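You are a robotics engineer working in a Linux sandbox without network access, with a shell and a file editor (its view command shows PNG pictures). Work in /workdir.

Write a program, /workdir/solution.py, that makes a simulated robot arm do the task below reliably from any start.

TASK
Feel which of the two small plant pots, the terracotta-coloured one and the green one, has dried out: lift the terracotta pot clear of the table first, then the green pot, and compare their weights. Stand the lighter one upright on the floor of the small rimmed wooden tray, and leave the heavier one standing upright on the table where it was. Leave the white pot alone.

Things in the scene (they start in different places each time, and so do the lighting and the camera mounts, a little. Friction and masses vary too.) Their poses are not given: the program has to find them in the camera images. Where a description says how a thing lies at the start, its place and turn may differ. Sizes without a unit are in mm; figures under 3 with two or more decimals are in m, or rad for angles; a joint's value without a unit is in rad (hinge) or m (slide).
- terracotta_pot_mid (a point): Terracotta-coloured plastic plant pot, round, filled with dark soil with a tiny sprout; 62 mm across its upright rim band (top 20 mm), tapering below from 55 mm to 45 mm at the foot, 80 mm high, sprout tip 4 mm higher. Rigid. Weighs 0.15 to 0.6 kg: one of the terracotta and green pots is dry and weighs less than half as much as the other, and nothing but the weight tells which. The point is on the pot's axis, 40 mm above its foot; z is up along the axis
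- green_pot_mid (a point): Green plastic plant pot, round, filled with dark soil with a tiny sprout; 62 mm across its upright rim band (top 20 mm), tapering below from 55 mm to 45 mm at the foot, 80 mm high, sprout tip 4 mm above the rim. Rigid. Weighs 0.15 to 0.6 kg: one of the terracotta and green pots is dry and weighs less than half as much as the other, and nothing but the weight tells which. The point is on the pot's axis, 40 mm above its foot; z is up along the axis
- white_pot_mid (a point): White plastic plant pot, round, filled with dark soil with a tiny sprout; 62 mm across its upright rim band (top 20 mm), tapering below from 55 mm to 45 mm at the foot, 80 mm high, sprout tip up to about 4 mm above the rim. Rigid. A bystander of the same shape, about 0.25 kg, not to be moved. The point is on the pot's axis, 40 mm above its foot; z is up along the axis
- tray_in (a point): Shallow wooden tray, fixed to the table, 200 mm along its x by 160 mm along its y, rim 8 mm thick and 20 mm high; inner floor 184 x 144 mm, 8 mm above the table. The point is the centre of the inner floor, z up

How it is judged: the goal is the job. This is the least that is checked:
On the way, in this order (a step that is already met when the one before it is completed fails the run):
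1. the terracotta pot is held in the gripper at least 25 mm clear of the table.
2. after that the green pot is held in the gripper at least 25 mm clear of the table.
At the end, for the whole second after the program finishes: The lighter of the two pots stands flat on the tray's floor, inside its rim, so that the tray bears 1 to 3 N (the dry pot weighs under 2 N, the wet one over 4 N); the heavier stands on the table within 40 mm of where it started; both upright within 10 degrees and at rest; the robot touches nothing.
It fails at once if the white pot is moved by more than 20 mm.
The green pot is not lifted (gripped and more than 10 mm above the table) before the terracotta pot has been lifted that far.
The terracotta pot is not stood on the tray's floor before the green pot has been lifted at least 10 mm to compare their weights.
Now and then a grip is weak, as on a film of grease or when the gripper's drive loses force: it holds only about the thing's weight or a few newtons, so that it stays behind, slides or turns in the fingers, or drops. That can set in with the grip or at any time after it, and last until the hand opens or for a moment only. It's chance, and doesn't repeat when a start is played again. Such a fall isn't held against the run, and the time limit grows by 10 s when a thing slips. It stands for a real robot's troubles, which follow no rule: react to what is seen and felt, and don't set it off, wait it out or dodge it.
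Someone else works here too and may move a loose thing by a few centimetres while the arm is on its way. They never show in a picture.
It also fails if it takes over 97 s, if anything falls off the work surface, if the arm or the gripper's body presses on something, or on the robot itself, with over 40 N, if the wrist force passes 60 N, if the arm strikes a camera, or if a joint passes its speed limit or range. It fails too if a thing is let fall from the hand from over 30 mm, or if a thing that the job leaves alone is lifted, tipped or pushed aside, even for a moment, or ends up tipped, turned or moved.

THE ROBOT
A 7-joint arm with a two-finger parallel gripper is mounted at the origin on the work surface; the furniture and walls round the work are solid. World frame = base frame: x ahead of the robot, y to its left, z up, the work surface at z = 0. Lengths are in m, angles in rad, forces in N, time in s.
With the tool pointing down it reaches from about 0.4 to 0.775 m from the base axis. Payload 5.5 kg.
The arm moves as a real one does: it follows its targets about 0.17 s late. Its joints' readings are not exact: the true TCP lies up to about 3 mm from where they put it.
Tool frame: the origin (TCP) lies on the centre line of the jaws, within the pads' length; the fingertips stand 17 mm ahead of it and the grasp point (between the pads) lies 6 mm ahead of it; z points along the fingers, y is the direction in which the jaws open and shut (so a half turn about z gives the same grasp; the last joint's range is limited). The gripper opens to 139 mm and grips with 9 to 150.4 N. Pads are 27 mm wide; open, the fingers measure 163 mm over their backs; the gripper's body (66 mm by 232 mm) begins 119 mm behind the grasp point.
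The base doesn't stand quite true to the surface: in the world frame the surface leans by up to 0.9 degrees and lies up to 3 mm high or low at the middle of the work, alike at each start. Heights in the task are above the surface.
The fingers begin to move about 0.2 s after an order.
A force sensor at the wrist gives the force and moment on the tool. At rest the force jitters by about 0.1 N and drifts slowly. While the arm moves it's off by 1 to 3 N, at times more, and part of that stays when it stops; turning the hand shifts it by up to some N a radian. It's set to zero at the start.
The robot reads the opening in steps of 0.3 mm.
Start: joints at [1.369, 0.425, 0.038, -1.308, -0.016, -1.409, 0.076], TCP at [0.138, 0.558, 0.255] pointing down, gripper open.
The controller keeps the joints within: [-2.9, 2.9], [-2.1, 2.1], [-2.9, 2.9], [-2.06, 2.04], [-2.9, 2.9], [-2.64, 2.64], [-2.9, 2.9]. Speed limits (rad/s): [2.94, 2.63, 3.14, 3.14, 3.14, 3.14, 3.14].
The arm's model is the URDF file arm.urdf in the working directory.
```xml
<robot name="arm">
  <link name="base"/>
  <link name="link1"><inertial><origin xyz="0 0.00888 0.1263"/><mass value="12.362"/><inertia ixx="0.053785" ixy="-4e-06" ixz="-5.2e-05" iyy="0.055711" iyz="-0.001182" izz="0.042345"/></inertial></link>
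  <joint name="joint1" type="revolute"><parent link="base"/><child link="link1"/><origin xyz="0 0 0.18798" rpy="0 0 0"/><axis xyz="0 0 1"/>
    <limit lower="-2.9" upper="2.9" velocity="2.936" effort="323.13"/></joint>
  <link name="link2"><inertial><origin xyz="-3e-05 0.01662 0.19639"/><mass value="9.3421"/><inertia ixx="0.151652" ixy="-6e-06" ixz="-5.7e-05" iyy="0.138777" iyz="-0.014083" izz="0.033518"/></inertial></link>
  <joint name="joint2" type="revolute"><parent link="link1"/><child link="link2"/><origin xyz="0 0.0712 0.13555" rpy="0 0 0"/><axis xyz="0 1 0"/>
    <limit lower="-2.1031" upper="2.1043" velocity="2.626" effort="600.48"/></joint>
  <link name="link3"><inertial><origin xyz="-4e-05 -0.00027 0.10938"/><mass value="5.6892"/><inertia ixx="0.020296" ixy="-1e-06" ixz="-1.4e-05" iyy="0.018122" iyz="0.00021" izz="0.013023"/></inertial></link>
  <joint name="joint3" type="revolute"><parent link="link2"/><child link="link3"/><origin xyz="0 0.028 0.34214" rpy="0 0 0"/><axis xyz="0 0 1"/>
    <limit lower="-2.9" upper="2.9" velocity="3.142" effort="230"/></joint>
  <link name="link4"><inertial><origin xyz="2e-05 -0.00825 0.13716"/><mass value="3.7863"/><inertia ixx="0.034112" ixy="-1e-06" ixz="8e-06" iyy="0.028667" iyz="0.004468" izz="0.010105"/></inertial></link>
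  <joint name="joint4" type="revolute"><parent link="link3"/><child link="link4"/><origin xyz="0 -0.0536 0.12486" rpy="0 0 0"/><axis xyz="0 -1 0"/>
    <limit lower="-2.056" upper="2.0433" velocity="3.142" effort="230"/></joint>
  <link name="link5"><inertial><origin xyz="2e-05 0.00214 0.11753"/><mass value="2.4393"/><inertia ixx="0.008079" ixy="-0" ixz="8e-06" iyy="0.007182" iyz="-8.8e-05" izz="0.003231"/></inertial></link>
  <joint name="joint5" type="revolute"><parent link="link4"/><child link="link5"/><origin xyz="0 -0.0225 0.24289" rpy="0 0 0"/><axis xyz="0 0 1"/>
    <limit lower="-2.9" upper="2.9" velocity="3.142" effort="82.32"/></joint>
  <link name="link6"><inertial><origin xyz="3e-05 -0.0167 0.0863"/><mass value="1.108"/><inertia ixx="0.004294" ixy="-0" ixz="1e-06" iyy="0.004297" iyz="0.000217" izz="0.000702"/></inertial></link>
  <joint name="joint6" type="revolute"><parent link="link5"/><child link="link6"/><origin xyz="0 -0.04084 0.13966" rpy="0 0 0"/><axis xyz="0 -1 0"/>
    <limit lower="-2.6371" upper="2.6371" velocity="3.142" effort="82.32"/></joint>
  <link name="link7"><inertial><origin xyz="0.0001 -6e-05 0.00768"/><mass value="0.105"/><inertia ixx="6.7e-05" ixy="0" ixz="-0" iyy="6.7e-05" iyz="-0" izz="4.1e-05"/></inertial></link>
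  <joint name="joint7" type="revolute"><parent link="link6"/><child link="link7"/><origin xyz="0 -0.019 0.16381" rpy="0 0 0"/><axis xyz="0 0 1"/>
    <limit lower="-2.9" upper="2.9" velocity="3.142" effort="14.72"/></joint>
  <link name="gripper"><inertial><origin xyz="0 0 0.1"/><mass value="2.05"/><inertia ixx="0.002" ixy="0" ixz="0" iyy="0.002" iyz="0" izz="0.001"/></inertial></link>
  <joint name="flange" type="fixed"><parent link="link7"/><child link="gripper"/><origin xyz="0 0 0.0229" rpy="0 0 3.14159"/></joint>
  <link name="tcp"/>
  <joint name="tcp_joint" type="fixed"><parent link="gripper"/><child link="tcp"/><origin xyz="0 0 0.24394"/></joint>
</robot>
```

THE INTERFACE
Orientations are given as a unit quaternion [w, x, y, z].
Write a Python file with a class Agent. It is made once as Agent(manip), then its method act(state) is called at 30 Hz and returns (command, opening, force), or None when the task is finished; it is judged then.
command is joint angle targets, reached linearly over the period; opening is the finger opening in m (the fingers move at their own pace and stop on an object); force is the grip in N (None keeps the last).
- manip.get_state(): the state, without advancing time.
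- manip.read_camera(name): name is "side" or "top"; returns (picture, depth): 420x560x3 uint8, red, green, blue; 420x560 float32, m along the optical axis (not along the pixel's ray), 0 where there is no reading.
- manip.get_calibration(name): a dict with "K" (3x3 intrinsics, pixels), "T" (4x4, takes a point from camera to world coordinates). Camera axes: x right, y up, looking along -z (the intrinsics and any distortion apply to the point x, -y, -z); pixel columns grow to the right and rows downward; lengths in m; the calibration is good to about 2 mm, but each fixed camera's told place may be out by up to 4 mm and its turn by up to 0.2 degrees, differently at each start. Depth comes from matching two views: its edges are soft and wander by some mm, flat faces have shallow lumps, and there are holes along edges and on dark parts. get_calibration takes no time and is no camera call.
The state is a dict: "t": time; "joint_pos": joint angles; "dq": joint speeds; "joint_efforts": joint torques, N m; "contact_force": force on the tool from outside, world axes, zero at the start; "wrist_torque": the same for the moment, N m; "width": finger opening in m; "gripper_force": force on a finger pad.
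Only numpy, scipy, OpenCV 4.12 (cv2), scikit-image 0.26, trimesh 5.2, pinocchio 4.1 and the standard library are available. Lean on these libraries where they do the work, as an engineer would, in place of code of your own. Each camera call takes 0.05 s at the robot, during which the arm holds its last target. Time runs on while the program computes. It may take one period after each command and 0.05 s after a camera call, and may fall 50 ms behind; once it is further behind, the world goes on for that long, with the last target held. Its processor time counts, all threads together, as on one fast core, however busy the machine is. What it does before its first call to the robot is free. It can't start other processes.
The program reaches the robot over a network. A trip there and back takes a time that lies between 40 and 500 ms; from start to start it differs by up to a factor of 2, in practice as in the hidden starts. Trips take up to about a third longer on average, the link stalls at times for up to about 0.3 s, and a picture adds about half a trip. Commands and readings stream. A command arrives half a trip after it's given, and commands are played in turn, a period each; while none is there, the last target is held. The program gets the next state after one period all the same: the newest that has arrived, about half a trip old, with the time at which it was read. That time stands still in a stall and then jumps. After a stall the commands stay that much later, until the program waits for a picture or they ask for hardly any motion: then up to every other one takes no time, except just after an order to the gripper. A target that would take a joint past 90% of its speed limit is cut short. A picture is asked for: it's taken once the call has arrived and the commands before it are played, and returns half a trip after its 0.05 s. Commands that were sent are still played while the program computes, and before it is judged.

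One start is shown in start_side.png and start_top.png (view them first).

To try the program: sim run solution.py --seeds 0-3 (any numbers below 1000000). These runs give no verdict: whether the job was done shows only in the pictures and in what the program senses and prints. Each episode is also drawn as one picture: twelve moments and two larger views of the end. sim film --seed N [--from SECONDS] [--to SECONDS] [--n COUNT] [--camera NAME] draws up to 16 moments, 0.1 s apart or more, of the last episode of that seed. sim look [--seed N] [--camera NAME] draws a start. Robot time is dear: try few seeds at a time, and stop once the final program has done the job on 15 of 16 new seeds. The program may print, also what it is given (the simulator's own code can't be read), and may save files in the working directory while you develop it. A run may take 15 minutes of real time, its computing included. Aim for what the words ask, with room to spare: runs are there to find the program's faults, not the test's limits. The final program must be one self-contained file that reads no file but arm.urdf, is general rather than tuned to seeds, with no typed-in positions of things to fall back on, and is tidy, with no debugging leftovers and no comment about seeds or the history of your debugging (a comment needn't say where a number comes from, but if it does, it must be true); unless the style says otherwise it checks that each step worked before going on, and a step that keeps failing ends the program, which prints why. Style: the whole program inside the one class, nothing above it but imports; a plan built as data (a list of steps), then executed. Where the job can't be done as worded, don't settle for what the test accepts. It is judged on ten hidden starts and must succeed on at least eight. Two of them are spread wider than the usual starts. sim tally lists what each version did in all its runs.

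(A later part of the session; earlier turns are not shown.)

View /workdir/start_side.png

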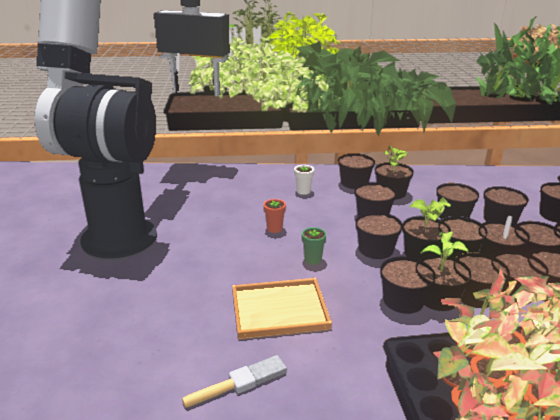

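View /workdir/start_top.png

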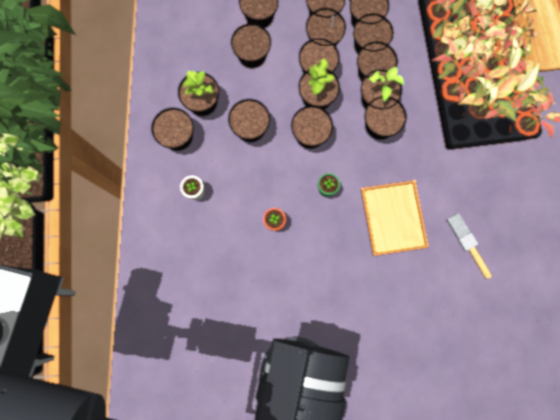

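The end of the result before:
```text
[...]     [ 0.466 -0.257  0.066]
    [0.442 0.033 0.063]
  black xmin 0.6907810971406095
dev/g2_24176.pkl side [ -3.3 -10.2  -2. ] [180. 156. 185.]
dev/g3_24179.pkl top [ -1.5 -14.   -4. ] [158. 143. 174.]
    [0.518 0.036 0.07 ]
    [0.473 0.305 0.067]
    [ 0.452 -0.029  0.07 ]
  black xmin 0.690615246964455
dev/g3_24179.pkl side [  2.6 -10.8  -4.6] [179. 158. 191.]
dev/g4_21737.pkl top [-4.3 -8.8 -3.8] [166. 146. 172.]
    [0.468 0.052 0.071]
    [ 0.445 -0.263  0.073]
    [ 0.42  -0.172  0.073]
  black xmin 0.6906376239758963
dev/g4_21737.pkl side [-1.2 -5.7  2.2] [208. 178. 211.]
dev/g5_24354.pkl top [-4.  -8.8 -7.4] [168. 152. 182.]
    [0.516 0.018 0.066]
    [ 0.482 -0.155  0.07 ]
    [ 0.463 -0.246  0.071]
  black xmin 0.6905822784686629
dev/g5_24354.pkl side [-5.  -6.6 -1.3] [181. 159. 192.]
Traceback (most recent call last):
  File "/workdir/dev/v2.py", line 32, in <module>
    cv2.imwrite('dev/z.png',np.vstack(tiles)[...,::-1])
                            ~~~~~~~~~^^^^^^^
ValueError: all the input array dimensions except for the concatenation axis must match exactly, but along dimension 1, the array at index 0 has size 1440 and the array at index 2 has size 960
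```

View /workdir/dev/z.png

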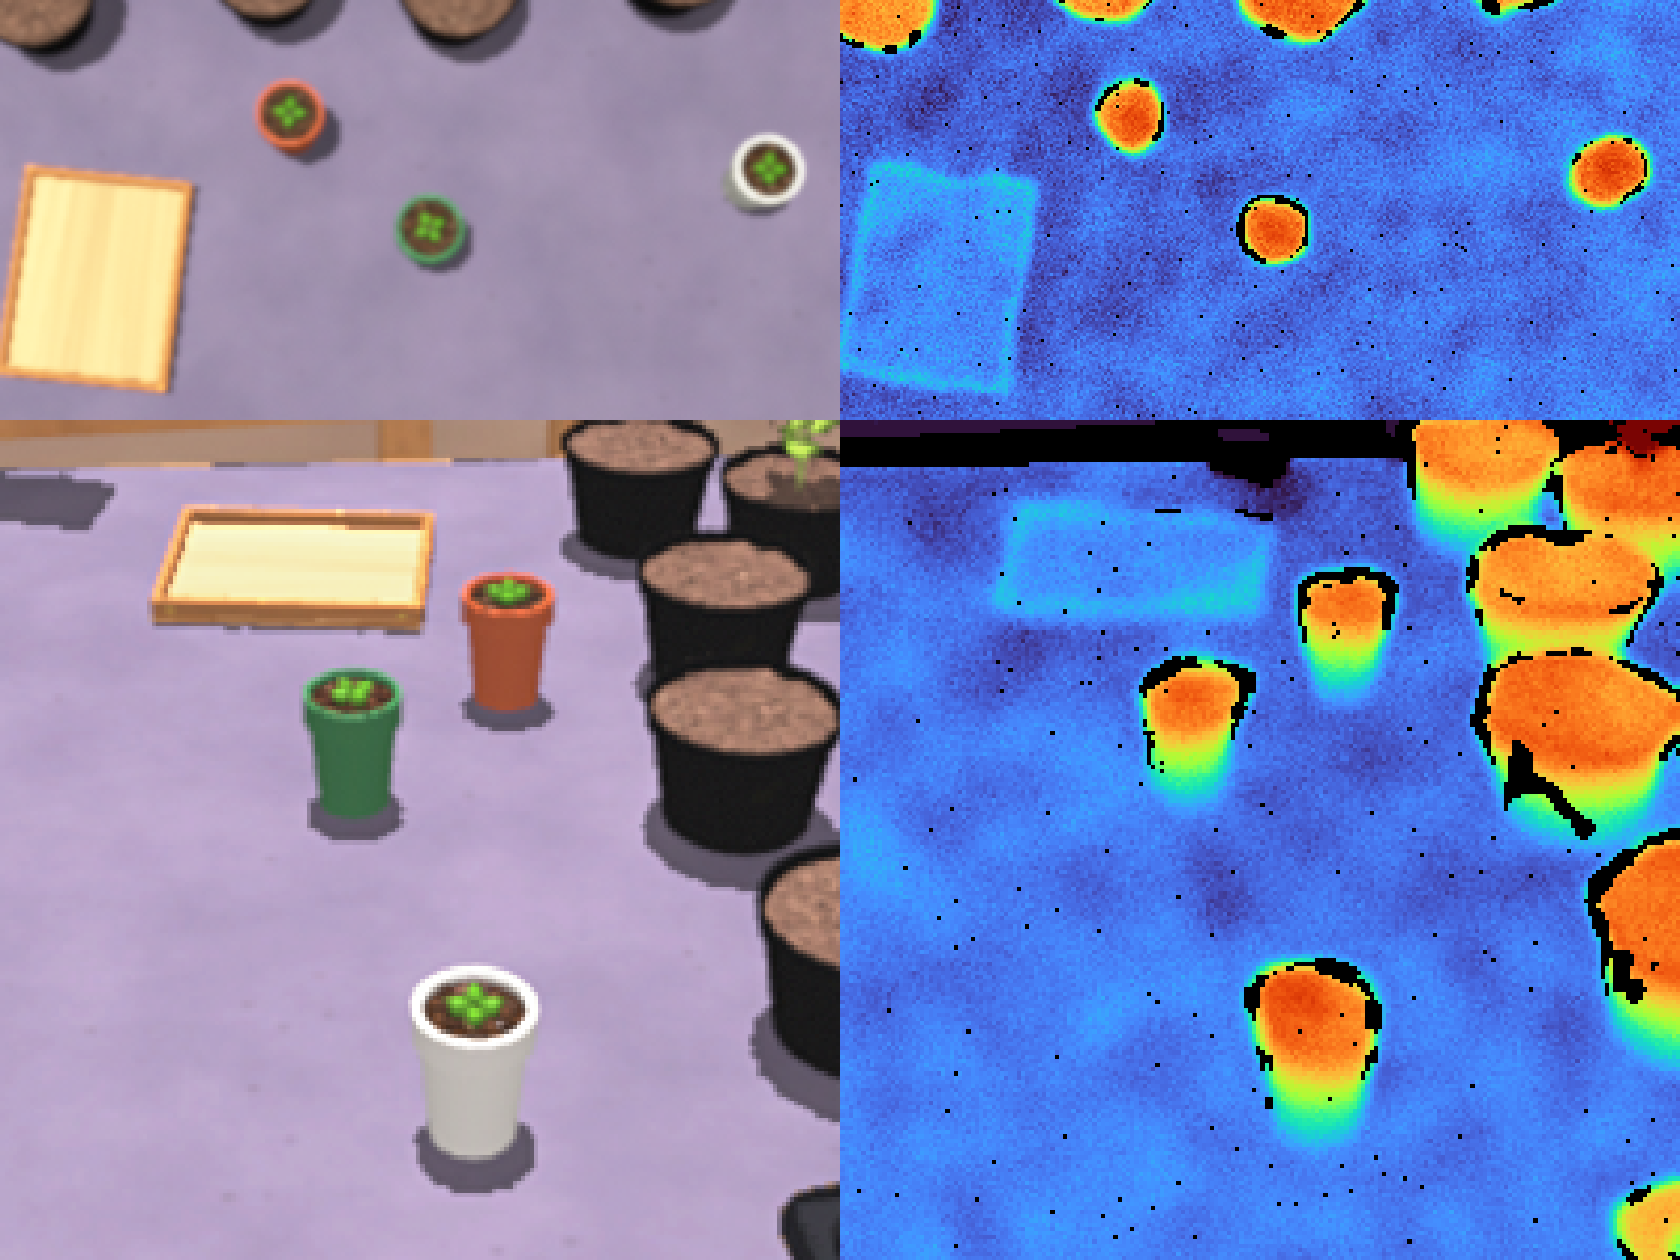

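```bash
cd /workdir; cat > dev/v3.py <<'E'
import pickle,glob,numpy as np,cv2
def cloud(d,c):
    (im,dp),cal=d[c];K,T=cal['K'],cal['T']
    v,u=np.mgrid[:420,:560]
    p=np.stack([(u-K[0,2])/K[0,0]*dp,-(v-K[1,2])/K[1,1]*dp,-dp],-1)
    return p@T[:3,:3].T+T[:3,3],dp>0,im
tiles=[]
for f in sorted(glob.glob('dev/g*.pkl')):
  d=pickle.load(open(f,'rb'));row=[]
  for c in('top','side'):
    P,ok,im=cloud(d,c)
    s=ok&(abs(P[...,2])<.03)&(P[...,0]>.25)&(P[...,0]<.75)&(abs(P[...,1])<.45)
    p=P[s];A=np.c_[p[:,0]-.55,p[:,1],np.ones(len(p))];k=np.ones(len(p),bool)
    for t in(.01,.006,.005,.005):
        w=np.linalg.lstsq(A[k],p[k,2],rcond=None)[0];k=abs(A@w-p[:,2])<t
    X,Y=np.mgrid[.37:.61:.001,-.42:.42:.001];Z=(X-.55)*w[0]+Y*w[1]+w[2]+.08
    K,T=d[c][1]['K'],d[c][1]['T']
    e=(np.stack([X,Y,Z],-1)-T[:3,3])@T[:3,:3]
    u=K[0,2]+K[0,0]*e[...,0]/-e[...,2];v=K[1,2]-K[1,1]*e[...,1]/-e[...,2]
    row.append(cv2.remap(im,u.astype('f'),v.astype('f'),cv2.INTER_CUBIC))
  tiles.append(np.hstack(row))
cv2.imwrite('dev/z.png',np.vstack(tiles)[...,::-1])
E
python dev/v3.py
```

View /workdir/dev/z.png

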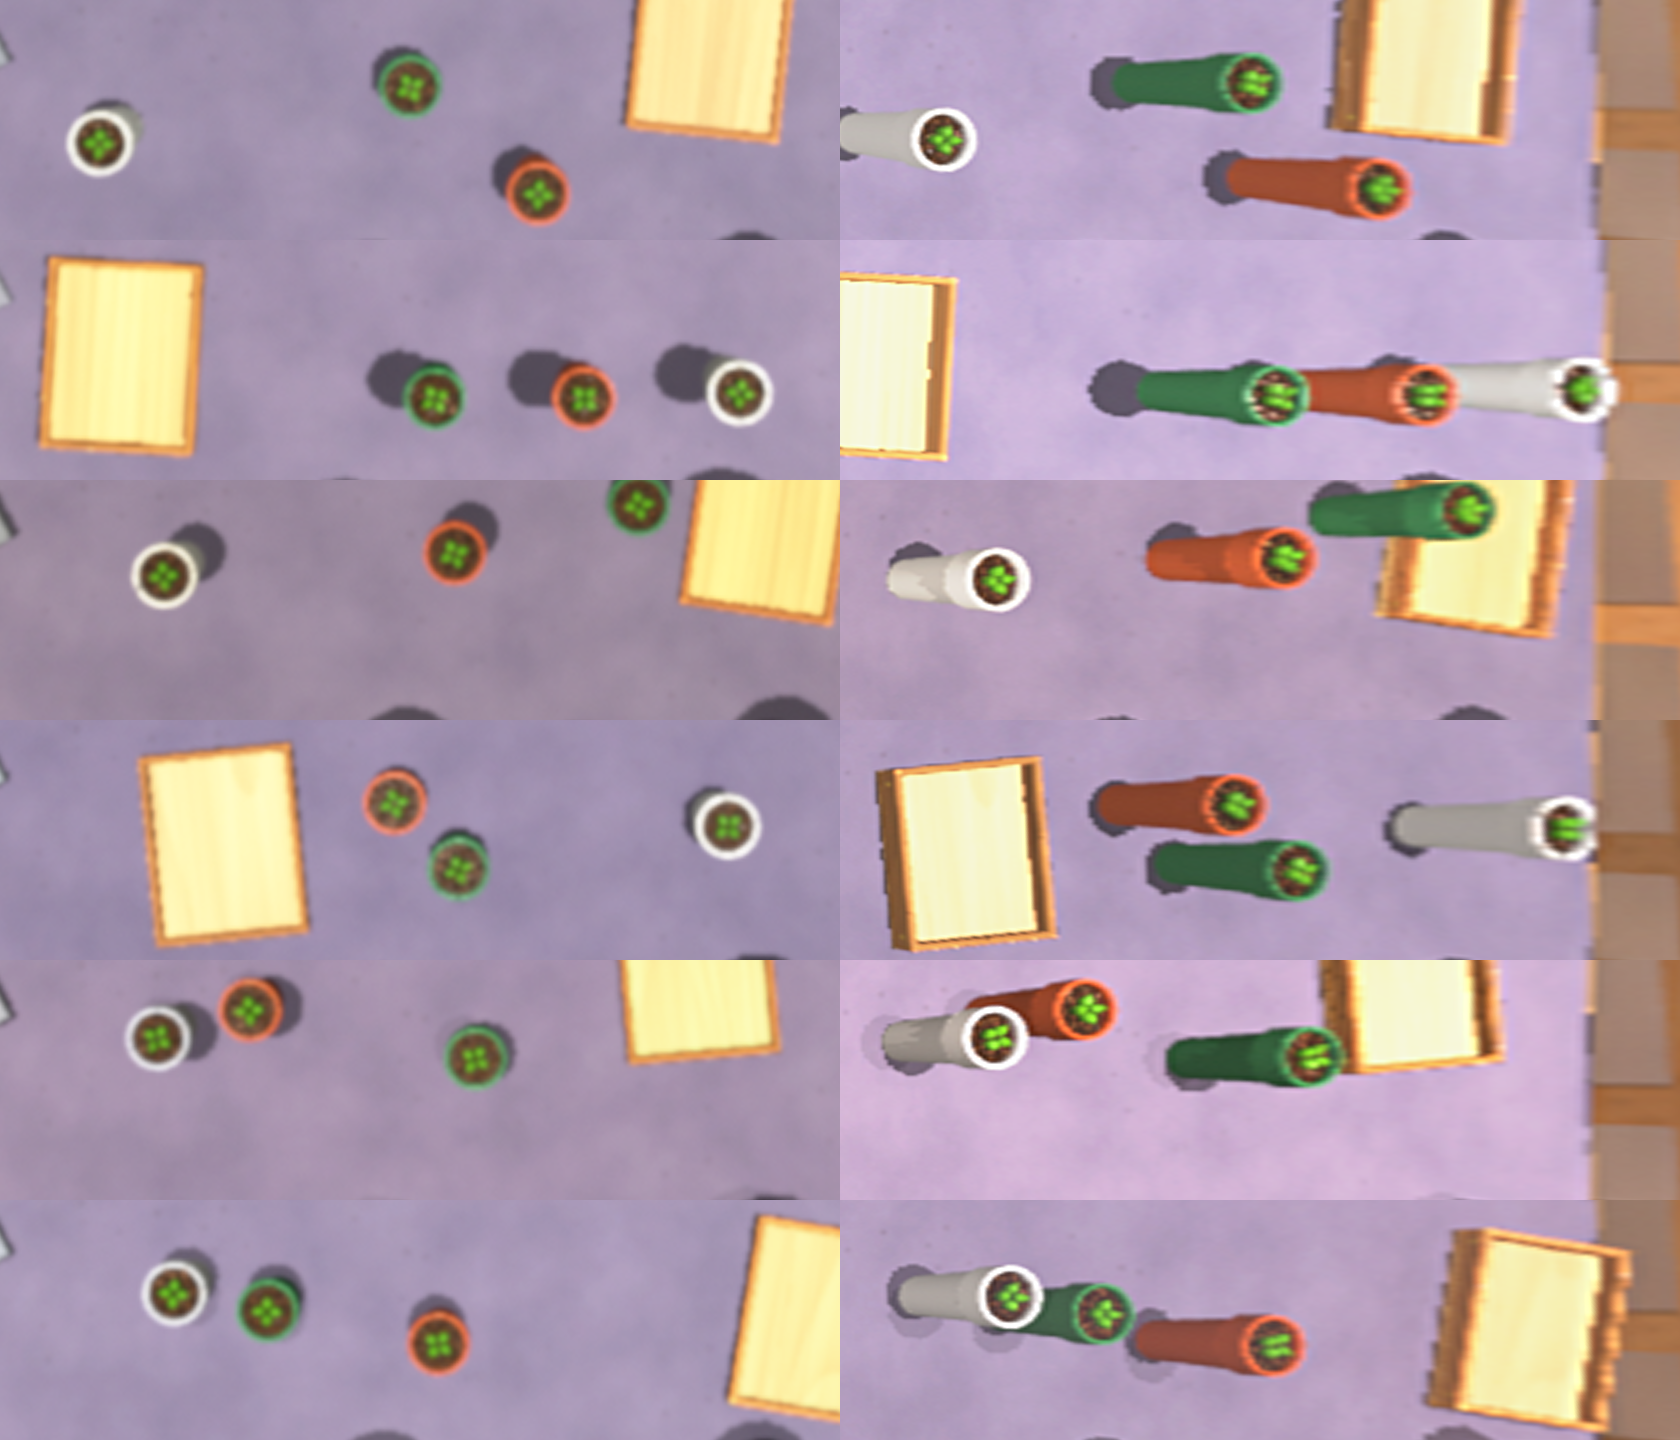

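```bash
cd /workdir; cat > solution.py <<'E'
import os

import cv2
import numpy as np
import pinocchio as pin
from scipy import ndimage
from scipy.spatial import cKDTree
from skimage.graph import route_through_array


class Agent:
    """Weighs the terracotta and the green pot and stands the lighter one in the tray.

    The plan is a list of steps. Each step is a generator that yields once per control period
    and raises Setback when its check fails; the hand is then freed and the step tried again.
    A pose is [x, y, z, yaw, tilt] of the grasp point, tilt being about the jaws' axis.
    """

    class Setback(Exception):
        """A step did not have the intended result."""

    RATE = 30
    TRIES = 4

    POT_HEIGHT, POT_RADIUS = 0.080, 0.031
    TRAY_SIZE, TRAY_FLOOR, TRAY_RIM = np.array([0.200, 0.160]), 0.008, 0.020
    DRY_BELOW, WET_ABOVE = 2.0, 4.0

    GRASP_AHEAD = 0.006         # grasp point ahead of the TCP
    TIPS_AHEAD = 0.011          # fingertips ahead of the grasp point
    REACH = (0.405, 0.76)
    OPENING = 0.104
    GRIP = 25.0
    GRASP_HEIGHT = 0.066        # of the grasp point above the pot's foot
    LIFT = 0.050
    TRAVEL_HEIGHT = 0.160

    MAP_ORIGIN, MAP_SIZE = np.array([0.22, -0.52]), np.array([0.52, 1.04])
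    MAP_STEP = 0.002

    def __init__(self, manip):
        here = os.path.join(os.path.dirname(os.path.abspath(__file__)), "arm.urdf")
        self.model = pin.buildModelFromUrdf(here if os.path.exists(here) else "arm.urdf")
        self.data = self.model.createData()
        self.tcp = self.model.getFrameId("tcp")
        self.manip = manip
        self.map_xy = self._grid(self.MAP_STEP)

        self.state = self.q = self.pose = self.park_pose = None
        self.opening, self.grip = self.OPENING, self.GRIP
        self.planes, self.offsets = {}, {}
        self.table = self.tray = self.clutter = None
        self.pots, self.homes, self.weights, self.roles = {}, {}, {}, {}
        self.held = None
        self.held_width = self.unloaded = 0.0

        self.plan = [
            (self.survey,),
            (self.weigh, "terracotta"),
            (self.stand, "terracotta", "home"),
            (self.weigh, "green"),
            (self.compare,),
            (self.stand, "heavier", "home"),
            (self.stand, "lighter", "tray"),
            (self.inspect,),
        ]
        self.program = self._execute()

    def act(self, state):
        self.state = state
        if self.q is None:
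            self.q = np.array(state["joint_pos"], float)
            self.pose = self._measured_pose()
            self.park_pose = self.pose.copy()
        try:
            next(self.program)
        except StopIteration:
            return None
        return self.q.copy(), self.opening, self.grip

    def _execute(self):
        for step, *args in self.plan:
            label = " ".join([step.__name__, *args])
            for attempt in range(self.TRIES):
                try:
                    if attempt:
                        yield from self._recover()
                    yield from step(*args)
                    break
                except self.Setback as why:
                    self._say(f"{label}: {why}")
            else:
                self._say(f"giving up: '{label}' failed {self.TRIES} times")
                return
        self._say("done")

    def _say(self, text):
        print(f"[{self.state['t']:5.1f} s] {text}")

    # ---------------------------------------------------------------- steps

    def survey(self):
        """Finds the table, the tray and the pots, and registers the cameras to each other."""
        shots = {camera: self._shoot(camera) for camera in ("top", "side")}
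        yield
        self.planes = {camera: self._fit_table(shot) for camera, shot in shots.items()}
        self.table = np.mean(list(self.planes.values()), axis=0)
        top, side = (self._find_pots(shots[camera]) for camera in ("top", "side"))
        missing = [name for name in ("terracotta", "green", "white") if name not in top]
        gaps = [side[name] - top[name] for name in top if name in side]
        if missing or not gaps:
            raise self.Setback(f"pots not seen: {missing or 'none from the side'}")
        gap = np.median(gaps, axis=0)
        side_share = np.array([0.5, 0.25])      # the side camera judges y less well
        self.offsets = {"top": side_share * gap, "side": (side_share - 1) * gap}
        self.pots = {name: xy + self.offsets["top"] for name, xy in top.items()}
        self.tray = self._find_tray(shots["top"])
        self.clutter = self._find_clutter(shots["top"])

    def weigh(self, name):
        """Lifts a pot clear of the table and notes its weight; the pot stays in the hand."""
        yield from self._pick(name)
        weight = self.unloaded - (yield from self._steady_force())
        self._check_grip()
        self.weights[name] = weight
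        self._say(f"the {name} pot weighs {weight:.2f} N")

    def compare(self):
        lighter, heavier = sorted(self.weights, key=self.weights.get)
        self.roles = {"lighter": lighter, "heavier": heavier}
        self._say(f"the {lighter} pot is the dry one")
        yield

    def stand(self, which, place):
        """Stands a pot in the tray or at its home on the table, unless it is there already."""
        name = self.roles.get(which, which)
        if self.held != name:
            if self._is_at(name, place):
                return
            yield from self._pick(name)
        yield from self._carry(self._spot(name, place))
        yield from self._set_down()
        yield from self._look("side")
        if not self._is_at(name, place):
            raise self.Setback(f"the {name} pot is not seen standing in its place")

    def inspect(self):
        """Moves the arm out of the way and checks the result from above."""
        yield from self._park()
        yield from self._look("side", "top")
        for role, place in (("heavier", "home"), ("lighter", "tray")):
            if not self._is_at(self.roles[role], place):
                yield from self.stand(role, place)
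                yield from self._park()

    def _recover(self):
        """Frees the hand, without letting anything fall, and takes a fresh look."""
        if self.table is None or self.tray is None:
            return
        yield from self._settle()
        if self.held and self.state["width"] > self.POT_RADIUS:
            yield from self._set_down()
        self.held = None
        yield from self._park()
        yield from self._look("side", "top")

    # ---------------------------------------------------------------- handling

    def _pick(self, name):
        yield from self._approach(name)
        xy = self.pots[name]
        self.homes.setdefault(name, xy.copy())
        grasp_z = self._floor(xy) + self.GRASP_HEIGHT
        if (yield from self._move([self._at(z=grasp_z)], 0.035, self._bump_guard(8.0))):
            raise self.Setback("the fingers met something on the way down")
        yield from self._settle()
        self.unloaded = yield from self._steady_force()
        yield from self._work_jaws(0.0)
        self.held, self.held_width = name, self.state["width"]
        if abs(self.held_width - 2 * self.POT_RADIUS) > 0.008:
            self.held = None
            yield from self._work_jaws(self.OPENING)
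            raise self.Setback(f"the jaws closed to {self.held_width * 1e3:.0f} mm")
        yield from self._move([self._at(z=grasp_z + self.LIFT)], 0.06, self._check_grip)
        yield from self._settle()
        self._check_grip()

    def _approach(self, name):
        """Brings the open jaws to just above a pot, following it if it has been moved."""
        self.opening = self.OPENING
        if name not in self.pots:
            raise self.Setback(f"the {name} pot is not seen standing")
        yield from self._travel(self.pots[name], self._grasp_yaw(name))
        for _ in range(5):
            yield from self._settle()
            if name not in (yield from self._look("side")):
                raise self.Setback(f"lost sight of the {name} pot")
            xy, yaw = self.pots[name], self._grasp_yaw(name)
            finger_hides_pot = abs(np.sin(yaw)) < 0.85
            z = self._floor(xy) + self.POT_HEIGHT + self.TIPS_AHEAD + (0.055 if finger_hides_pot else 0.018)
            target = self._at(xy, z, yaw)
            there = np.linalg.norm(target[:3] - self.pose[:3]) < 0.005
            yield from self._move([target], 0.12)
            if there:
                yield from self._settle()
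                return
        raise self.Setback(f"the {name} pot does not keep still")

    def _carry(self, goal):
        """Takes the held pot round the other pots, low down, so that a drop is a short one."""
        if np.linalg.norm(goal - self.pose[:2]) < 0.002:
            return
        yield from self._look("side")
        route, clearance = self._route(goal)
        z = self.pose[2]
        if clearance < 0.015:
            z = self._table_z(goal) + self.GRASP_HEIGHT + self.POT_HEIGHT + 0.035
            route = self._arc(goal)
            yield from self._move([self._at(z=z)], 0.08, self._check_grip)
        yaws = np.linspace(self.pose[3], self._feasible_yaw(goal, self.pose[3]), len(route))
        yield from self._move([self._at(xy, z, yaw) for xy, yaw in zip(route, yaws)], 0.13, self._check_grip)
        low = self._floor(goal) + self.GRASP_HEIGHT + 0.025
        yield from self._move([self._at(z=low)], 0.05, self._check_grip)

    def _set_down(self):
        """Lowers the held pot until it is felt to stand, lets go and lifts the hand away."""
        standing_z = self._floor(self.pose[:2]) + self.GRASP_HEIGHT
        yield from self._move([self._at(z=min(self.pose[2], standing_z + 0.025))], 0.05, self._check_grip)
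        yield from self._settle()
        bump = self._bump_guard(5.0)
        touched = yield from self._move([self._at(z=standing_z - 0.010)], 0.010,
                                        lambda: self._check_grip() or bump())
        if touched:
            yield from self._move([self._at(z=self._measured_pose()[2])], 0.05)
        yield from self._settle()
        if not touched and not bump():
            raise self.Setback("the pot was not felt to touch down")
        self.pots.pop(self.held, None)
        self.held = None
        yield from self._work_jaws(self.OPENING)
        yield from self._rise()
        yield from self._settle()

    def _check_grip(self):
        if self.state["width"] < self.held_width - 0.012:
            raise self.Setback(f"the {self.held} pot slipped out of the fingers")

    def _bump_guard(self, limit):
        start = self.state["contact_force"][2]
        return lambda: self.state["contact_force"][2] - start > limit

    def _work_jaws(self, opening):
        """Orders an opening and waits until the fingers are there or have stopped on something."""
        self.opening = opening
        first = self.state["width"]
        last, since = first, self.state["t"]
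        for _ in range(4 * self.RATE):
            yield
            width, now = self.state["width"], self.state["t"]
            if abs(width - last) > 0.0005:
                last, since = width, now
            if abs(width - opening) < 0.002 or (abs(width - first) > 0.004 and now - since > 0.25):
                return

    def _steady_force(self, duration=0.5):
        """The mean vertical force over a short rest."""
        readings, start = {}, self.state["t"]
        while self.state["t"] - start < duration:
            yield
            readings[self.state["t"]] = self.state["contact_force"][2]
        return float(np.median(list(readings.values())))

    # ---------------------------------------------------------------- places and paths

    def _table_z(self, xy):
        return float(self.table @ [xy[0], xy[1], 1.0])

    def _tray_margin(self, xy):
        """How far a point is inside the tray's outer edge."""
        centre, axes = self.tray
        return float(np.min(self.TRAY_SIZE / 2 - np.abs(axes @ (xy - centre))))

    def _floor(self, xy):
        return self._table_z(xy) + (self.TRAY_FLOOR if self._tray_margin(xy) > 0 else 0.0)

    def _spot(self, name, place):
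        if place == "home":
            return self.homes[name]
        centre = self.tray[0]
        radius = np.linalg.norm(centre)
        return centre * np.clip(radius, *self.REACH) / radius

    def _is_at(self, name, place):
        if name not in self.pots:
            return False
        if place == "tray":
            return self._tray_margin(self.pots[name]) > 0.040
        return np.linalg.norm(self.pots[name] - self.homes[name]) < 0.015

    def _clearance(self, points, name):
        """Distance from points to anything tall, other than the named pot."""
        distance = self.clutter.query(points, distance_upper_bound=0.12)[0]
        for other, xy in self.pots.items():
            if other != name:
                distance = np.minimum(distance, np.linalg.norm(points - xy, axis=-1) - self.POT_RADIUS)
        return distance

    def _feasible_yaw(self, xy, yaw):
        bearing = np.arctan2(xy[1], xy[0])
        return float(np.clip(yaw, bearing - 2.6, bearing + 2.6))

    def _grasp_yaw(self, name):
        """The turn of the hand that leaves the fingers room and the side camera a view."""
        xy = self.pots[name]
        fingers = np.array([(across, side * out) for across in (-0.016, 0.0, 0.016) for side in (-1, 1)
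                            for out in (self.POT_RADIUS, self.OPENING / 2 + 0.014)])

        def merit(yaw):
            axes = np.array([[np.cos(yaw), np.sin(yaw)], [-np.sin(yaw), np.cos(yaw)]])
            room = self._clearance(xy + fingers @ axes, name).min()
            return min(room, 0.035) + 0.008 * abs(np.sin(yaw)) - 0.001 * abs(yaw - self.pose[3])

        return max((self._feasible_yaw(xy, yaw) for yaw in np.radians(np.arange(-180, 180, 10))), key=merit)

    def _grid(self, step):
        axes = [origin + np.arange(0, size, step) for origin, size in zip(self.MAP_ORIGIN, self.MAP_SIZE)]
        return np.stack(np.meshgrid(*axes, indexing="ij"), axis=-1)

    def _route(self, goal, step=0.008):
        """A way for the held pot between the tall things, and the least clearance along it."""
        cells = self._grid(step)
        room = self._clearance(cells, self.held) - self.POT_RADIUS
        radius = np.linalg.norm(cells, axis=-1)
        cost = 1 + 30 * np.clip(1 - room / 0.05, 0, None) ** 2
        cost[(radius < self.REACH[0]) | (radius > self.REACH[1])] += 1000
        ends = [np.clip(np.round((xy - self.MAP_ORIGIN) / step).astype(int), 0, np.array(cost.shape) - 1)
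                for xy in (self.pose[:2], goal)]
        indices, _ = route_through_array(cost, *ends)
        route = cells[tuple(np.transpose(indices))]
        route = ndimage.gaussian_filter1d(route, 1.5, axis=0, mode="nearest")
        route = np.vstack([route[2:-2], goal])
        return route, self._clearance(route, self.held).min() - self.POT_RADIUS

    def _arc(self, goal):
        """Points on a sweep round the base from the hand to a goal."""
        polar = [(np.linalg.norm(xy), np.arctan2(xy[1], xy[0])) for xy in (self.pose[:2], goal)]
        radius, bearing = np.linspace(*polar, 21)[1:].T
        return np.column_stack([radius * np.cos(bearing), radius * np.sin(bearing)])

    # ---------------------------------------------------------------- motion

    def _at(self, xy=None, z=None, yaw=None, tilt=None):
        """The present target pose with some parts replaced."""
        pose = self.pose.copy()
        for index, value in ((slice(0, 2), xy), (2, z), (3, yaw), (4, tilt)):
            if value is not None:
                pose[index] = value
        return pose

    def _rise(self):
        z = self._table_z(self.pose[:2]) + self.TRAVEL_HEIGHT
        if self.pose[2] < z - 0.005:
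            yield from self._move([self._at(z=z)], 0.15)

    def _travel(self, xy, yaw, z=None):
        """Sweeps the empty hand to above a point; it changes height at the lower end of the way."""
        yield from self._rise()
        z = self._table_z(xy) + self.TRAVEL_HEIGHT if z is None else z
        route = self._arc(xy)
        share = np.linspace(0, 1, len(route) + 1)[1:]
        climb = share ** 3 if z < self.pose[2] else 1 - (1 - share) ** 3
        heights = self.pose[2] + (z - self.pose[2]) * climb
        yaws = self.pose[3] + (yaw - self.pose[3]) * share
        yield from self._move([self._at(*parts, 0.0) for parts in zip(route, heights, yaws)], 0.40)

    def _park(self):
        yield from self._travel(self.park_pose[:2], self.park_pose[3], self.park_pose[2])
        yield from self._settle()

    def _move(self, waypoints, speed, guard=None, turn_speed=1.2):
        """Runs smoothly through poses. Returns True if the guard stopped the move."""
        path = np.array([self.pose, *waypoints])
        steps = np.diff(path, axis=0)
        durations = np.maximum(np.linalg.norm(steps[:, :3], axis=1) / speed,
                               np.abs(steps[:, 3:]).max(axis=1) / turn_speed)
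        ticks = np.concatenate([[0], np.cumsum(durations)]) * self.RATE
        if ticks[-1] < 1e-3:
            return False
        window = np.hanning(int(8 + 30 * speed))
        samples = np.arange(1 - len(window), np.ceil(ticks[-1]) + len(window))
        poses = np.column_stack([np.convolve(np.interp(samples, ticks, part), window / window.sum(), "valid")
                                 for part in path.T])
        for pose in poses:
            if guard and guard():
                return True
            self.q, self.pose = self._solve(pose), pose
            yield
        return False

    def _settle(self):
        """Waits until the arm is reported to be at rest at its target."""
        for _ in range(2 * self.RATE):
            error = np.abs(self.state["joint_pos"] - self.q).max()
            if error < 0.002 and np.abs(self.state["dq"]).max() < 0.006:
                return
            yield

    def _measured_pose(self):
        pin.framesForwardKinematics(self.model, self.data, np.asarray(self.state["joint_pos"], float))
        frame = self.data.oMf[self.tcp]
        yaw = np.arctan2(frame.rotation[1, 0], frame.rotation[0, 0])
        return np.array([*frame.act(np.array([0, 0, self.GRASP_AHEAD])), yaw, 0.0])

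    def _solve(self, pose):
        """Joint angles for a pose, near the present ones, with the elbow drawn upright."""
        rotation = pin.rpy.rpyToMatrix(np.pi, pose[4], pose[3])
        position = pose[:3] - self.GRASP_AHEAD * rotation[:, 2]
        q = self.q.copy()
        for iteration in range(12):
            jacobian = pin.computeFrameJacobian(self.model, self.data, q, self.tcp, pin.LOCAL_WORLD_ALIGNED)
            frame = pin.updateFramePlacement(self.model, self.data, self.tcp)
            error = np.concatenate([position - frame.translation, pin.log3(rotation @ frame.rotation.T)])
            if np.abs(error).max() < 1e-5:
                break
            inverse = jacobian.T @ np.linalg.inv(jacobian @ jacobian.T + 1e-5 * np.eye(6))
            q = np.clip(q + inverse @ error, self.model.lowerPositionLimit + 0.02,
                        self.model.upperPositionLimit - 0.02)
        if np.abs(error).max() > 0.003 or np.abs(q - self.q).max() > 2.2 / self.RATE:
            raise self.Setback(f"the arm cannot reach {np.round(pose, 3)}")
        return q

    # ---------------------------------------------------------------- vision

    def _look(self, *cameras):
        """Updates where the pots stand, later cameras taking precedence. Returns those seen."""
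        seen = {}
        for camera in cameras:
            found = self._find_pots(self._shoot(camera))
            seen.update({name: xy + self.offsets[camera] for name, xy in found.items() if name != self.held})
        self.pots.update(seen)
        yield
        return seen

    def _shoot(self, camera):
        picture, depth = self.manip.read_camera(camera)
        calibration = self.manip.get_calibration(camera)
        K, T = np.asarray(calibration["K"]), np.asarray(calibration["T"])
        rows, columns = np.indices(depth.shape)
        rays = np.stack([(columns - K[0, 2]) / K[0, 0], (K[1, 2] - rows) / K[1, 1], -np.ones(depth.shape)], -1)
        points = (rays * np.where(depth > 0, depth, np.nan)[..., None]) @ T[:3, :3].T + T[:3, 3]
        return {"camera": camera, "picture": picture, "points": points, "K": K, "T": T}

    def _in_map(self, points):
        inside = points[..., :2] - self.MAP_ORIGIN
        return np.all((inside > 0) & (inside < self.MAP_SIZE), axis=-1)

    def _fit_table(self, shot):
        """The table's plane z = a x + b y + c as one camera sees it."""
        points = shot["points"][::2, ::2]
        points = points[self._in_map(points) & (np.abs(points[..., 2]) < 0.03)]
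        design = np.column_stack([points[:, :2], np.ones(len(points))])
        inliers = np.ones(len(points), bool)
        for tolerance in (0.010, 0.006, 0.005, 0.005):
            plane = np.linalg.lstsq(design[inliers], points[inliers, 2], rcond=None)[0]
            inliers = np.abs(design @ plane - points[:, 2]) < tolerance
        return plane

    def _heights(self, shot):
        plane, points = self.planes[shot["camera"]], shot["points"]
        return points[..., 2] - points[..., :2] @ plane[:2] - plane[2]

    def _rectify(self, shot, height):
        """Colours and measured heights, projected onto the map at a height above the table."""
        plane, K, T = self.planes[shot["camera"]], shot["K"], shot["T"]
        z = self.map_xy @ plane[:2] + plane[2] + height
        local = (np.dstack([self.map_xy, z]) - T[:3, 3]) @ T[:3, :3]
        columns = (K[0, 2] - K[0, 0] * local[..., 0] / local[..., 2]).astype(np.float32)
        rows = (K[1, 2] + K[1, 1] * local[..., 1] / local[..., 2]).astype(np.float32)
        return (cv2.remap(shot["picture"], columns, rows, cv2.INTER_CUBIC).astype(np.float32),
                cv2.remap(self._heights(shot).astype(np.float32), columns, rows, cv2.INTER_NEAREST))

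    @staticmethod
    def _colour_maps(colours):
        """How much each pixel looks like each material, from 0 to 1."""
        red, green, blue = np.moveaxis(colours, -1, 0)
        total = red + green + blue + 15
        chroma = (np.maximum(np.maximum(red, green), blue) - np.minimum(np.minimum(red, green), blue)) / total
        maps = {
            "terracotta": ((red - green) / total - 0.13) / 0.12,
            "green": np.minimum((green + blue - 2 * red) / total - 0.02, (green - blue) / total * 2) / 0.15,
            "white": np.minimum((0.06 - chroma) / 0.04, (total - 200) / 150),
            "sprout": (np.minimum(green - red, red - blue) / total) / 0.08,
            "wood": np.minimum(((red - blue) / total - 0.02) / 0.04, (total - 250) / 50),
        }
        return {name: np.clip(value, 0, 1) for name, value in maps.items()}

    def _ring_mean(self, image, inner, outer):
        """The mean of a map over a ring round every cell."""
        half = int(outer / self.MAP_STEP) + 1
        radius = np.hypot(*np.mgrid[-half:half + 1, -half:half + 1]) * self.MAP_STEP
        ring = np.clip(np.minimum(radius - inner, outer - radius) / self.MAP_STEP + 0.5, 0, 1)
        return cv2.filter2D(image, -1, (ring / ring.sum()).astype(np.float32))

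    def _find_pots(self, shot):
        """The upright pots: a ring of the pot's colour round soil and a sprout, at rim height."""
        found = {}
        floors = [0.0] if self.tray is None else [0.0, self.TRAY_FLOOR]
        for floor in floors:
            colours, heights = self._rectify(shot, floor + self.POT_HEIGHT)
            maps = self._colour_maps(colours)
            at_rim_height = (np.abs(heights - floor - self.POT_HEIGHT + 0.005) < 0.016).astype(np.float32)
            plausible = ((self._ring_mean(at_rim_height, 0, 0.018) > 0.4)
                         & (self._ring_mean(maps["sprout"], 0, 0.016) > 0.12))
            for name in ("terracotta", "green", "white"):
                score = (self._ring_mean(maps[name], 0.025, 0.031)
                         - 0.75 * self._ring_mean(maps[name], 0.012, 0.022)
                         - 0.25 * self._ring_mean(maps[name], 0.034, 0.040)) * plausible
                best = score.max()
                peak = self.map_xy[np.unravel_index(score.argmax(), score.shape)]
                near = (score > 0.85 * best) & (np.abs(self.map_xy - peak).max(axis=-1) < 0.01)
                if best > 0.3 and (not floor or self._tray_margin(peak) > 0):
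                    found[name] = np.average(self.map_xy[near], axis=0, weights=score[near] - 0.85 * best)
        return found

    def _find_tray(self, shot):
        """The tray's centre and axes (long one first): a low, wooden rectangle of the right size."""
        colours, heights = self._rectify(shot, self.TRAY_RIM)
        wood = (self._colour_maps(colours)["wood"] > 0.5) & ~(np.abs(heights - 0.01) > 0.03)
        labels, _ = ndimage.label(ndimage.binary_opening(wood, iterations=6))
        for label in range(1, labels.max() + 1):
            outline = (self.map_xy[labels == label] * 1e3).astype(np.float32)
            centre, size, angle = cv2.minAreaRect(outline)
            angle = np.radians(angle if size[0] > size[1] else angle + 90)
            if np.abs(np.sort(size)[::-1] / 1e3 - self.TRAY_SIZE).max() < 0.025:
                axes = np.array([[np.cos(angle), np.sin(angle)], [-np.sin(angle), np.cos(angle)]])
                return np.array(centre) / 1e3 + self.offsets["top"], axes
        raise self.Setback("the tray is not seen")

    def _find_clutter(self, shot):
        """Everything tall on the table, other than the three pots, for distance queries."""
        heights = self._heights(shot)
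        points = shot["points"][ndimage.binary_opening((heights > 0.035) & (heights < 0.2))][:, :2]
        for xy in self.pots.values():
            points = points[np.linalg.norm(points - xy, axis=1) > self.POT_RADIUS + 0.025]
        return cKDTree(points[::3])
E
cat > dev/off.py <<'E'
import sys,pickle,glob,time,numpy as np
sys.path.insert(0,'/workdir')
from solution import Agent
np.set_printoptions(precision=1,suppress=True)
class M:
    def __init__(s,d):s.d=d
    def read_camera(s,c):return s.d[c][0]
    def get_calibration(s,c):return s.d[c][1]
for f in sorted(glob.glob('dev/g*.pkl')):
    d=pickle.load(open(f,'rb'));a=Agent(M(d));t=time.process_time();a.act(d['st']);a.act(d['st']);print(f,time.process_time()-t)
    t=time.process_time()
    top,side=[a._find_pots(a._shoot(c)) for c in('top','side')];print(time.process_time()-t)
    for n in top: print('  ',n,top[n]*1e3,(side.get(n,np.nan)-top[n])*1e3, np.degrees(a._grasp_yaw(n)))
    print('  tray',a.tray[0]*1e3)
    for n in('green','terracotta'):
        a.held=n;a.pose[:2]=a.pots[n];r,c=a._route(a.tray[0]);print('  route',n,len(r),round(c,3),np.linalg.norm(r,axis=1).min())
E
OMP_NUM_THREADS=1 python dev/off.py
```

```text
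dev/g0_23951.pkl 0.7508357370000003
1.005525793
   terracotta [561.9 117.3] [-3.1 -0.7] 100.0
   green [455.5 -10.7] [-2.7 -1.1] 80.0
   white [ 512.4 -320.4] [-3.3  1.9] 80.0
  tray [416.9 300.8]
  route green 37 0.053 0.4520787362048024
  route terracotta 21 0.067 0.514050770825618
dev/g1_22632.pkl 0.6242549570000002
0.9937487919999999
   terracotta [526.8 162.8] [-1.7 -1.7] 80.0
   green [527.1  13.6] [-1.2 -1. ] 80.0
   white [522.5 319.3] [-3.4 -0.3] 80.0
  tray [ 497.2 -316.2]
  route green 40 0.086 0.524000182259837
  route terracotta 59 0.049 0.41200000000000003
dev/g2_24176.pkl 0.6512548449999995
1.0785879979999997
   terracotta [442.5  34.7] [  5.5 -13. ] 80.0
   green [393.1 218.3] [  7.  -17.5] 80.0
   white [ 466.4 -258.1] [ 2.9 -6.3] 80.0
  tray [420.5 359. ]
  route green 16 0.145 0.45918473978335145
  route terracotta 39 0.05 0.44828428468166237
dev/g3_24179.pkl 0.6427719110000005
1.0072600719999993
   terracotta [451.7 -25.3] [ 3.3 -2.8] 70.0
   green [517.1  38.1] [ 3.5 -4. ] 70.0
   white [475.7 307.4] [ 2.5 -4.3] 80.0
  tray [ 507.9 -210.3]
  route green 32 0.041 0.5340246503320252
  route terracotta 21 0.045 0.4469511917862379
dev/g4_21737.pkl 0.657937016
0.9894805160000004
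   terracotta [ 419.6 -169.6] [-0.4 -8.2] 80.0
   green [467.2  55.5] [-0.4 -8.2] 80.0
   white [ 447.9 -262.2] [-0.1 -4.5] 80.0
  tray [380.  283.8]
  route green 26 0.187 0.47130452695044645
  route terracotta 56 0.045 0.4508450254806452
dev/g5_24354.pkl 0.6538469639999995
0.9400384119999998
   terracotta [512.5  18.2] [ 2.8 -7.6] 80.0
   green [ 479.6 -152.2] [ 4.1 -7.5] 80.0
   white [ 462.6 -245.8] [ 4.  -5.9] 80.0
  tray [505.5 416. ]
  route green 69 0.041 0.4071966699171748
  route terracotta 48 0.075 0.5170185314755149
```

```bash
cd /workdir; python - <<'E'
s=open('solution.py').read()
a=s.index('    def _find_pots');b=s.index('    def _find_tray')
s=s[:a]+'''    def _find_pots(self, shot):
        """The upright pots: a ring of the pot's colour round soil and a sprout, at rim height."""
        rim_height = self.POT_HEIGHT
        if self.tray is not None:
            rim_height += self.TRAY_FLOOR * (self._tray_margin(self.map_xy) > 0.008)
        colours, heights = self._rectify(shot, rim_height)
        maps = self._colour_maps(colours)
        level = (np.abs(heights - rim_height + 0.005) < 0.016).astype(np.float32)
        plausible = ((cv2.filter2D(level, -1, self._ring(0, 0.018)) > 0.4)
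                     & (cv2.filter2D(maps["sprout"], -1, self._ring(0, 0.016)) > 0.12))
        rim = self._ring(0.025, 0.031) - 0.75 * self._ring(0.012, 0.022) - 0.25 * self._ring(0.034, 0.040)
        found = {}
        for name in self.POTS:
            score = cv2.filter2D(maps[name], -1, rim) * plausible
            best = score.max()
            if best > 0.3:
                labels, _ = ndimage.label(score > 0.85 * best)
                peak = labels == labels.flat[score.argmax()]
                found[name] = np.average(self.map_xy[peak], axis=0, weights=score[peak] - 0.85 * best)
        return found

'''+s[b:]
a=s.index('    def _ring_mean');b=s.index('    def _find_pots')
s=s[:a]+'''    def _ring(self, inner, outer):
        """A filter that averages the map over a ring."""
        radius = np.hypot(*np.mgrid[-21:22, -21:22]) * self.MAP_STEP
        ring = np.clip(np.minimum(radius - inner, outer - radius) / self.MAP_STEP + 0.5, 0, 1)
        return (ring / ring.sum()).astype(np.float32)

'''+s[b:]
s=s.replace('''        return float(np.min(self.TRAY_SIZE / 2 - np.abs(axes @ (xy - centre))))''','''        margins = self.TRAY_SIZE / 2 - np.abs((xy - centre) @ axes.T)
        return np.minimum(margins[..., 0], margins[..., 1])''')
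s=s.replace('for name in ("terracotta", "green", "white") if','for name in self.POTS if')
s=s.replace('    POT_HEIGHT, POT_R','    POTS = ("terracotta", "green", "white")\n    POT_HEIGHT, POT_R')
s=s.replace('np.array([0.22, -0.52]), np.array([0.52, 1.04])','np.array([0.20, -0.56]), np.array([0.52, 1.12])')
s=s.replace('        self.manip = manip\n','        self.manip = manip\n        cv2.setNumThreads(1)\n')
open('solution.py','w').write(s)
E
OMP_NUM_THREADS=1 python dev/off.py | head -8
cat > dev/wrap.txt <<'E'

import pickle as _pk, time as _tm
_Base=Agent
class Agent(_Base):
    def __init__(s,m):
        super().__init__(m); s.L=[]; s.S=[]; s.id=None
    def _shoot(s,c):
        r=super()._shoot(c); s.S.append((s.state['t'],{**r,'points':r['points'].astype('f2')},s.pose.copy())); return r
    def _look(s,*c):
        old=dict(s.pots)
        r=yield from super()._look(*c)
        mv={k[0]:np.round((v-old[k])*1e3).astype(int).tolist() if k in old else np.round(v*1e3).astype(int).tolist() for k,v in r.items()}
        if VERB or any(6<np.abs(v).max()<200 for v in mv.values()): s._say(f"  look z={s.pose[2]:.3f} {mv}")
        return r
    def act(s,st):
        r=super().act(st)
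        s.L.append((st,s.pose.copy(),s._measured_pose(),s.opening,s.q.copy()))
        if r is None:
            i='%d_%d'%tuple(np.round(s.homes.get('terracotta',np.zeros(2))*1e3))
            print('log',i)
            _pk.dump((s.L,s.S,dict(planes=s.planes,tray=s.tray,offsets=s.offsets,table=s.table,homes=s.homes)),open('/workdir/dev/log_%s.pk'%i,'wb'))
        return r
E
(cat solution.py; echo VERB=1; cat dev/wrap.txt) > try.py; sim run try.py --seeds 0-1
```

```text
dev/g0_23951.pkl 0.35456065000000014
0.28611386799999994
   terracotta [561.9 117.3] [-3.1 -0.8] 100.0
   green [455.5 -10.7] [-2.7 -1.1] 80.0
   white [ 512.4 -320.4] [-3.3  2. ] 80.0
  tray [416.8 300.8]
  route green 37 0.05 0.45607804565505156
  route terracotta 21 0.071 0.5140199236954051
seed 0: stopped at 30.00 s: the force at the wrist passed 60 N (30.0 s, 0.1 s of it while the program computed)
  peaks (forces smoothed over 0.04 s; joint_speed as a share of its limit): {'wrist_N': 60.02, 'joint_speed': 0.24}
  printed:
    [  3.2 s]   look z=0.155 {'t': [0, -2], 'g': [1, -1], 'w': [0, 2]}
    [  4.5 s]   look z=0.104 {'t': [0, 0], 'g': [0, 0], 'w': [0, 0]}
    [ 10.1 s] the terracotta pot weighs 1.88 N
    [ 16.6 s]   look z=0.155 {'t': [563, 115], 'g': [0, 0], 'w': [0, 0]}
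    [ 18.3 s]   look z=0.156 {'t': [0, 2], 'g': [0, 0], 'w': [0, 0]}
    [ 19.7 s]   look z=0.105 {'t': [0, 0], 'g': [0, 0], 'w': [0, 0]}
    [ 25.3 s] the green pot weighs 4.74 N
    [ 25.3 s] the terracotta pot is the dry one
seed 1: ran (37.32 s, 0.07 s of it while the program computed)
  peaks (forces smoothed over 0.04 s; joint_speed as a share of its limit): {'wrist_N': 51.89, 'joint_speed': 0.28}
  printed:
    [  3.4 s]   look z=0.153 {'t': [0, -1], 'g': [0, -6], 'w': [-2, 7]}
    [  4.8 s]   look z=0.102 {'t': [-1, 0], 'g': [-1, 0], 'w': [0, 0]}
    [ 10.3 s] the terracotta pot weighs 4.90 N
    [ 16.9 s]   look z=0.153 {'t': [447, 30], 'g': [1, 0], 'w': [0, 0]}
    [ 18.6 s]   look z=0.152 {'t': [0, 1], 'g': [1, 0], 'w': [0, 0]}
    [ 20.0 s]   look z=0.101 {'t': [0, 0], 'g': [0, 0], 'w': [0, 0]}
    [ 25.5 s] the green pot weighs 2.13 N
    [ 25.5 s] the green pot is the dry one
    [ 25.8 s]   look z=0.108 {'t': [0, 0], 'w': [0, 0]}
    [ 33.5 s]   look z=0.150 {'t': [0, 0], 'g': [424, 360], 'w': [0, 0]}
    [ 35.9 s]   look z=0.249 {'t': [0, 0], 'g': [0, 2], 'w': [2, -7]}
    [ 35.9 s] done
    log 445_30
seed 0 drawn, picture: /workdir/pics/film_8_0.png
seed 1 drawn, picture: /workdir/pics/film_8_1.png
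2 run
```

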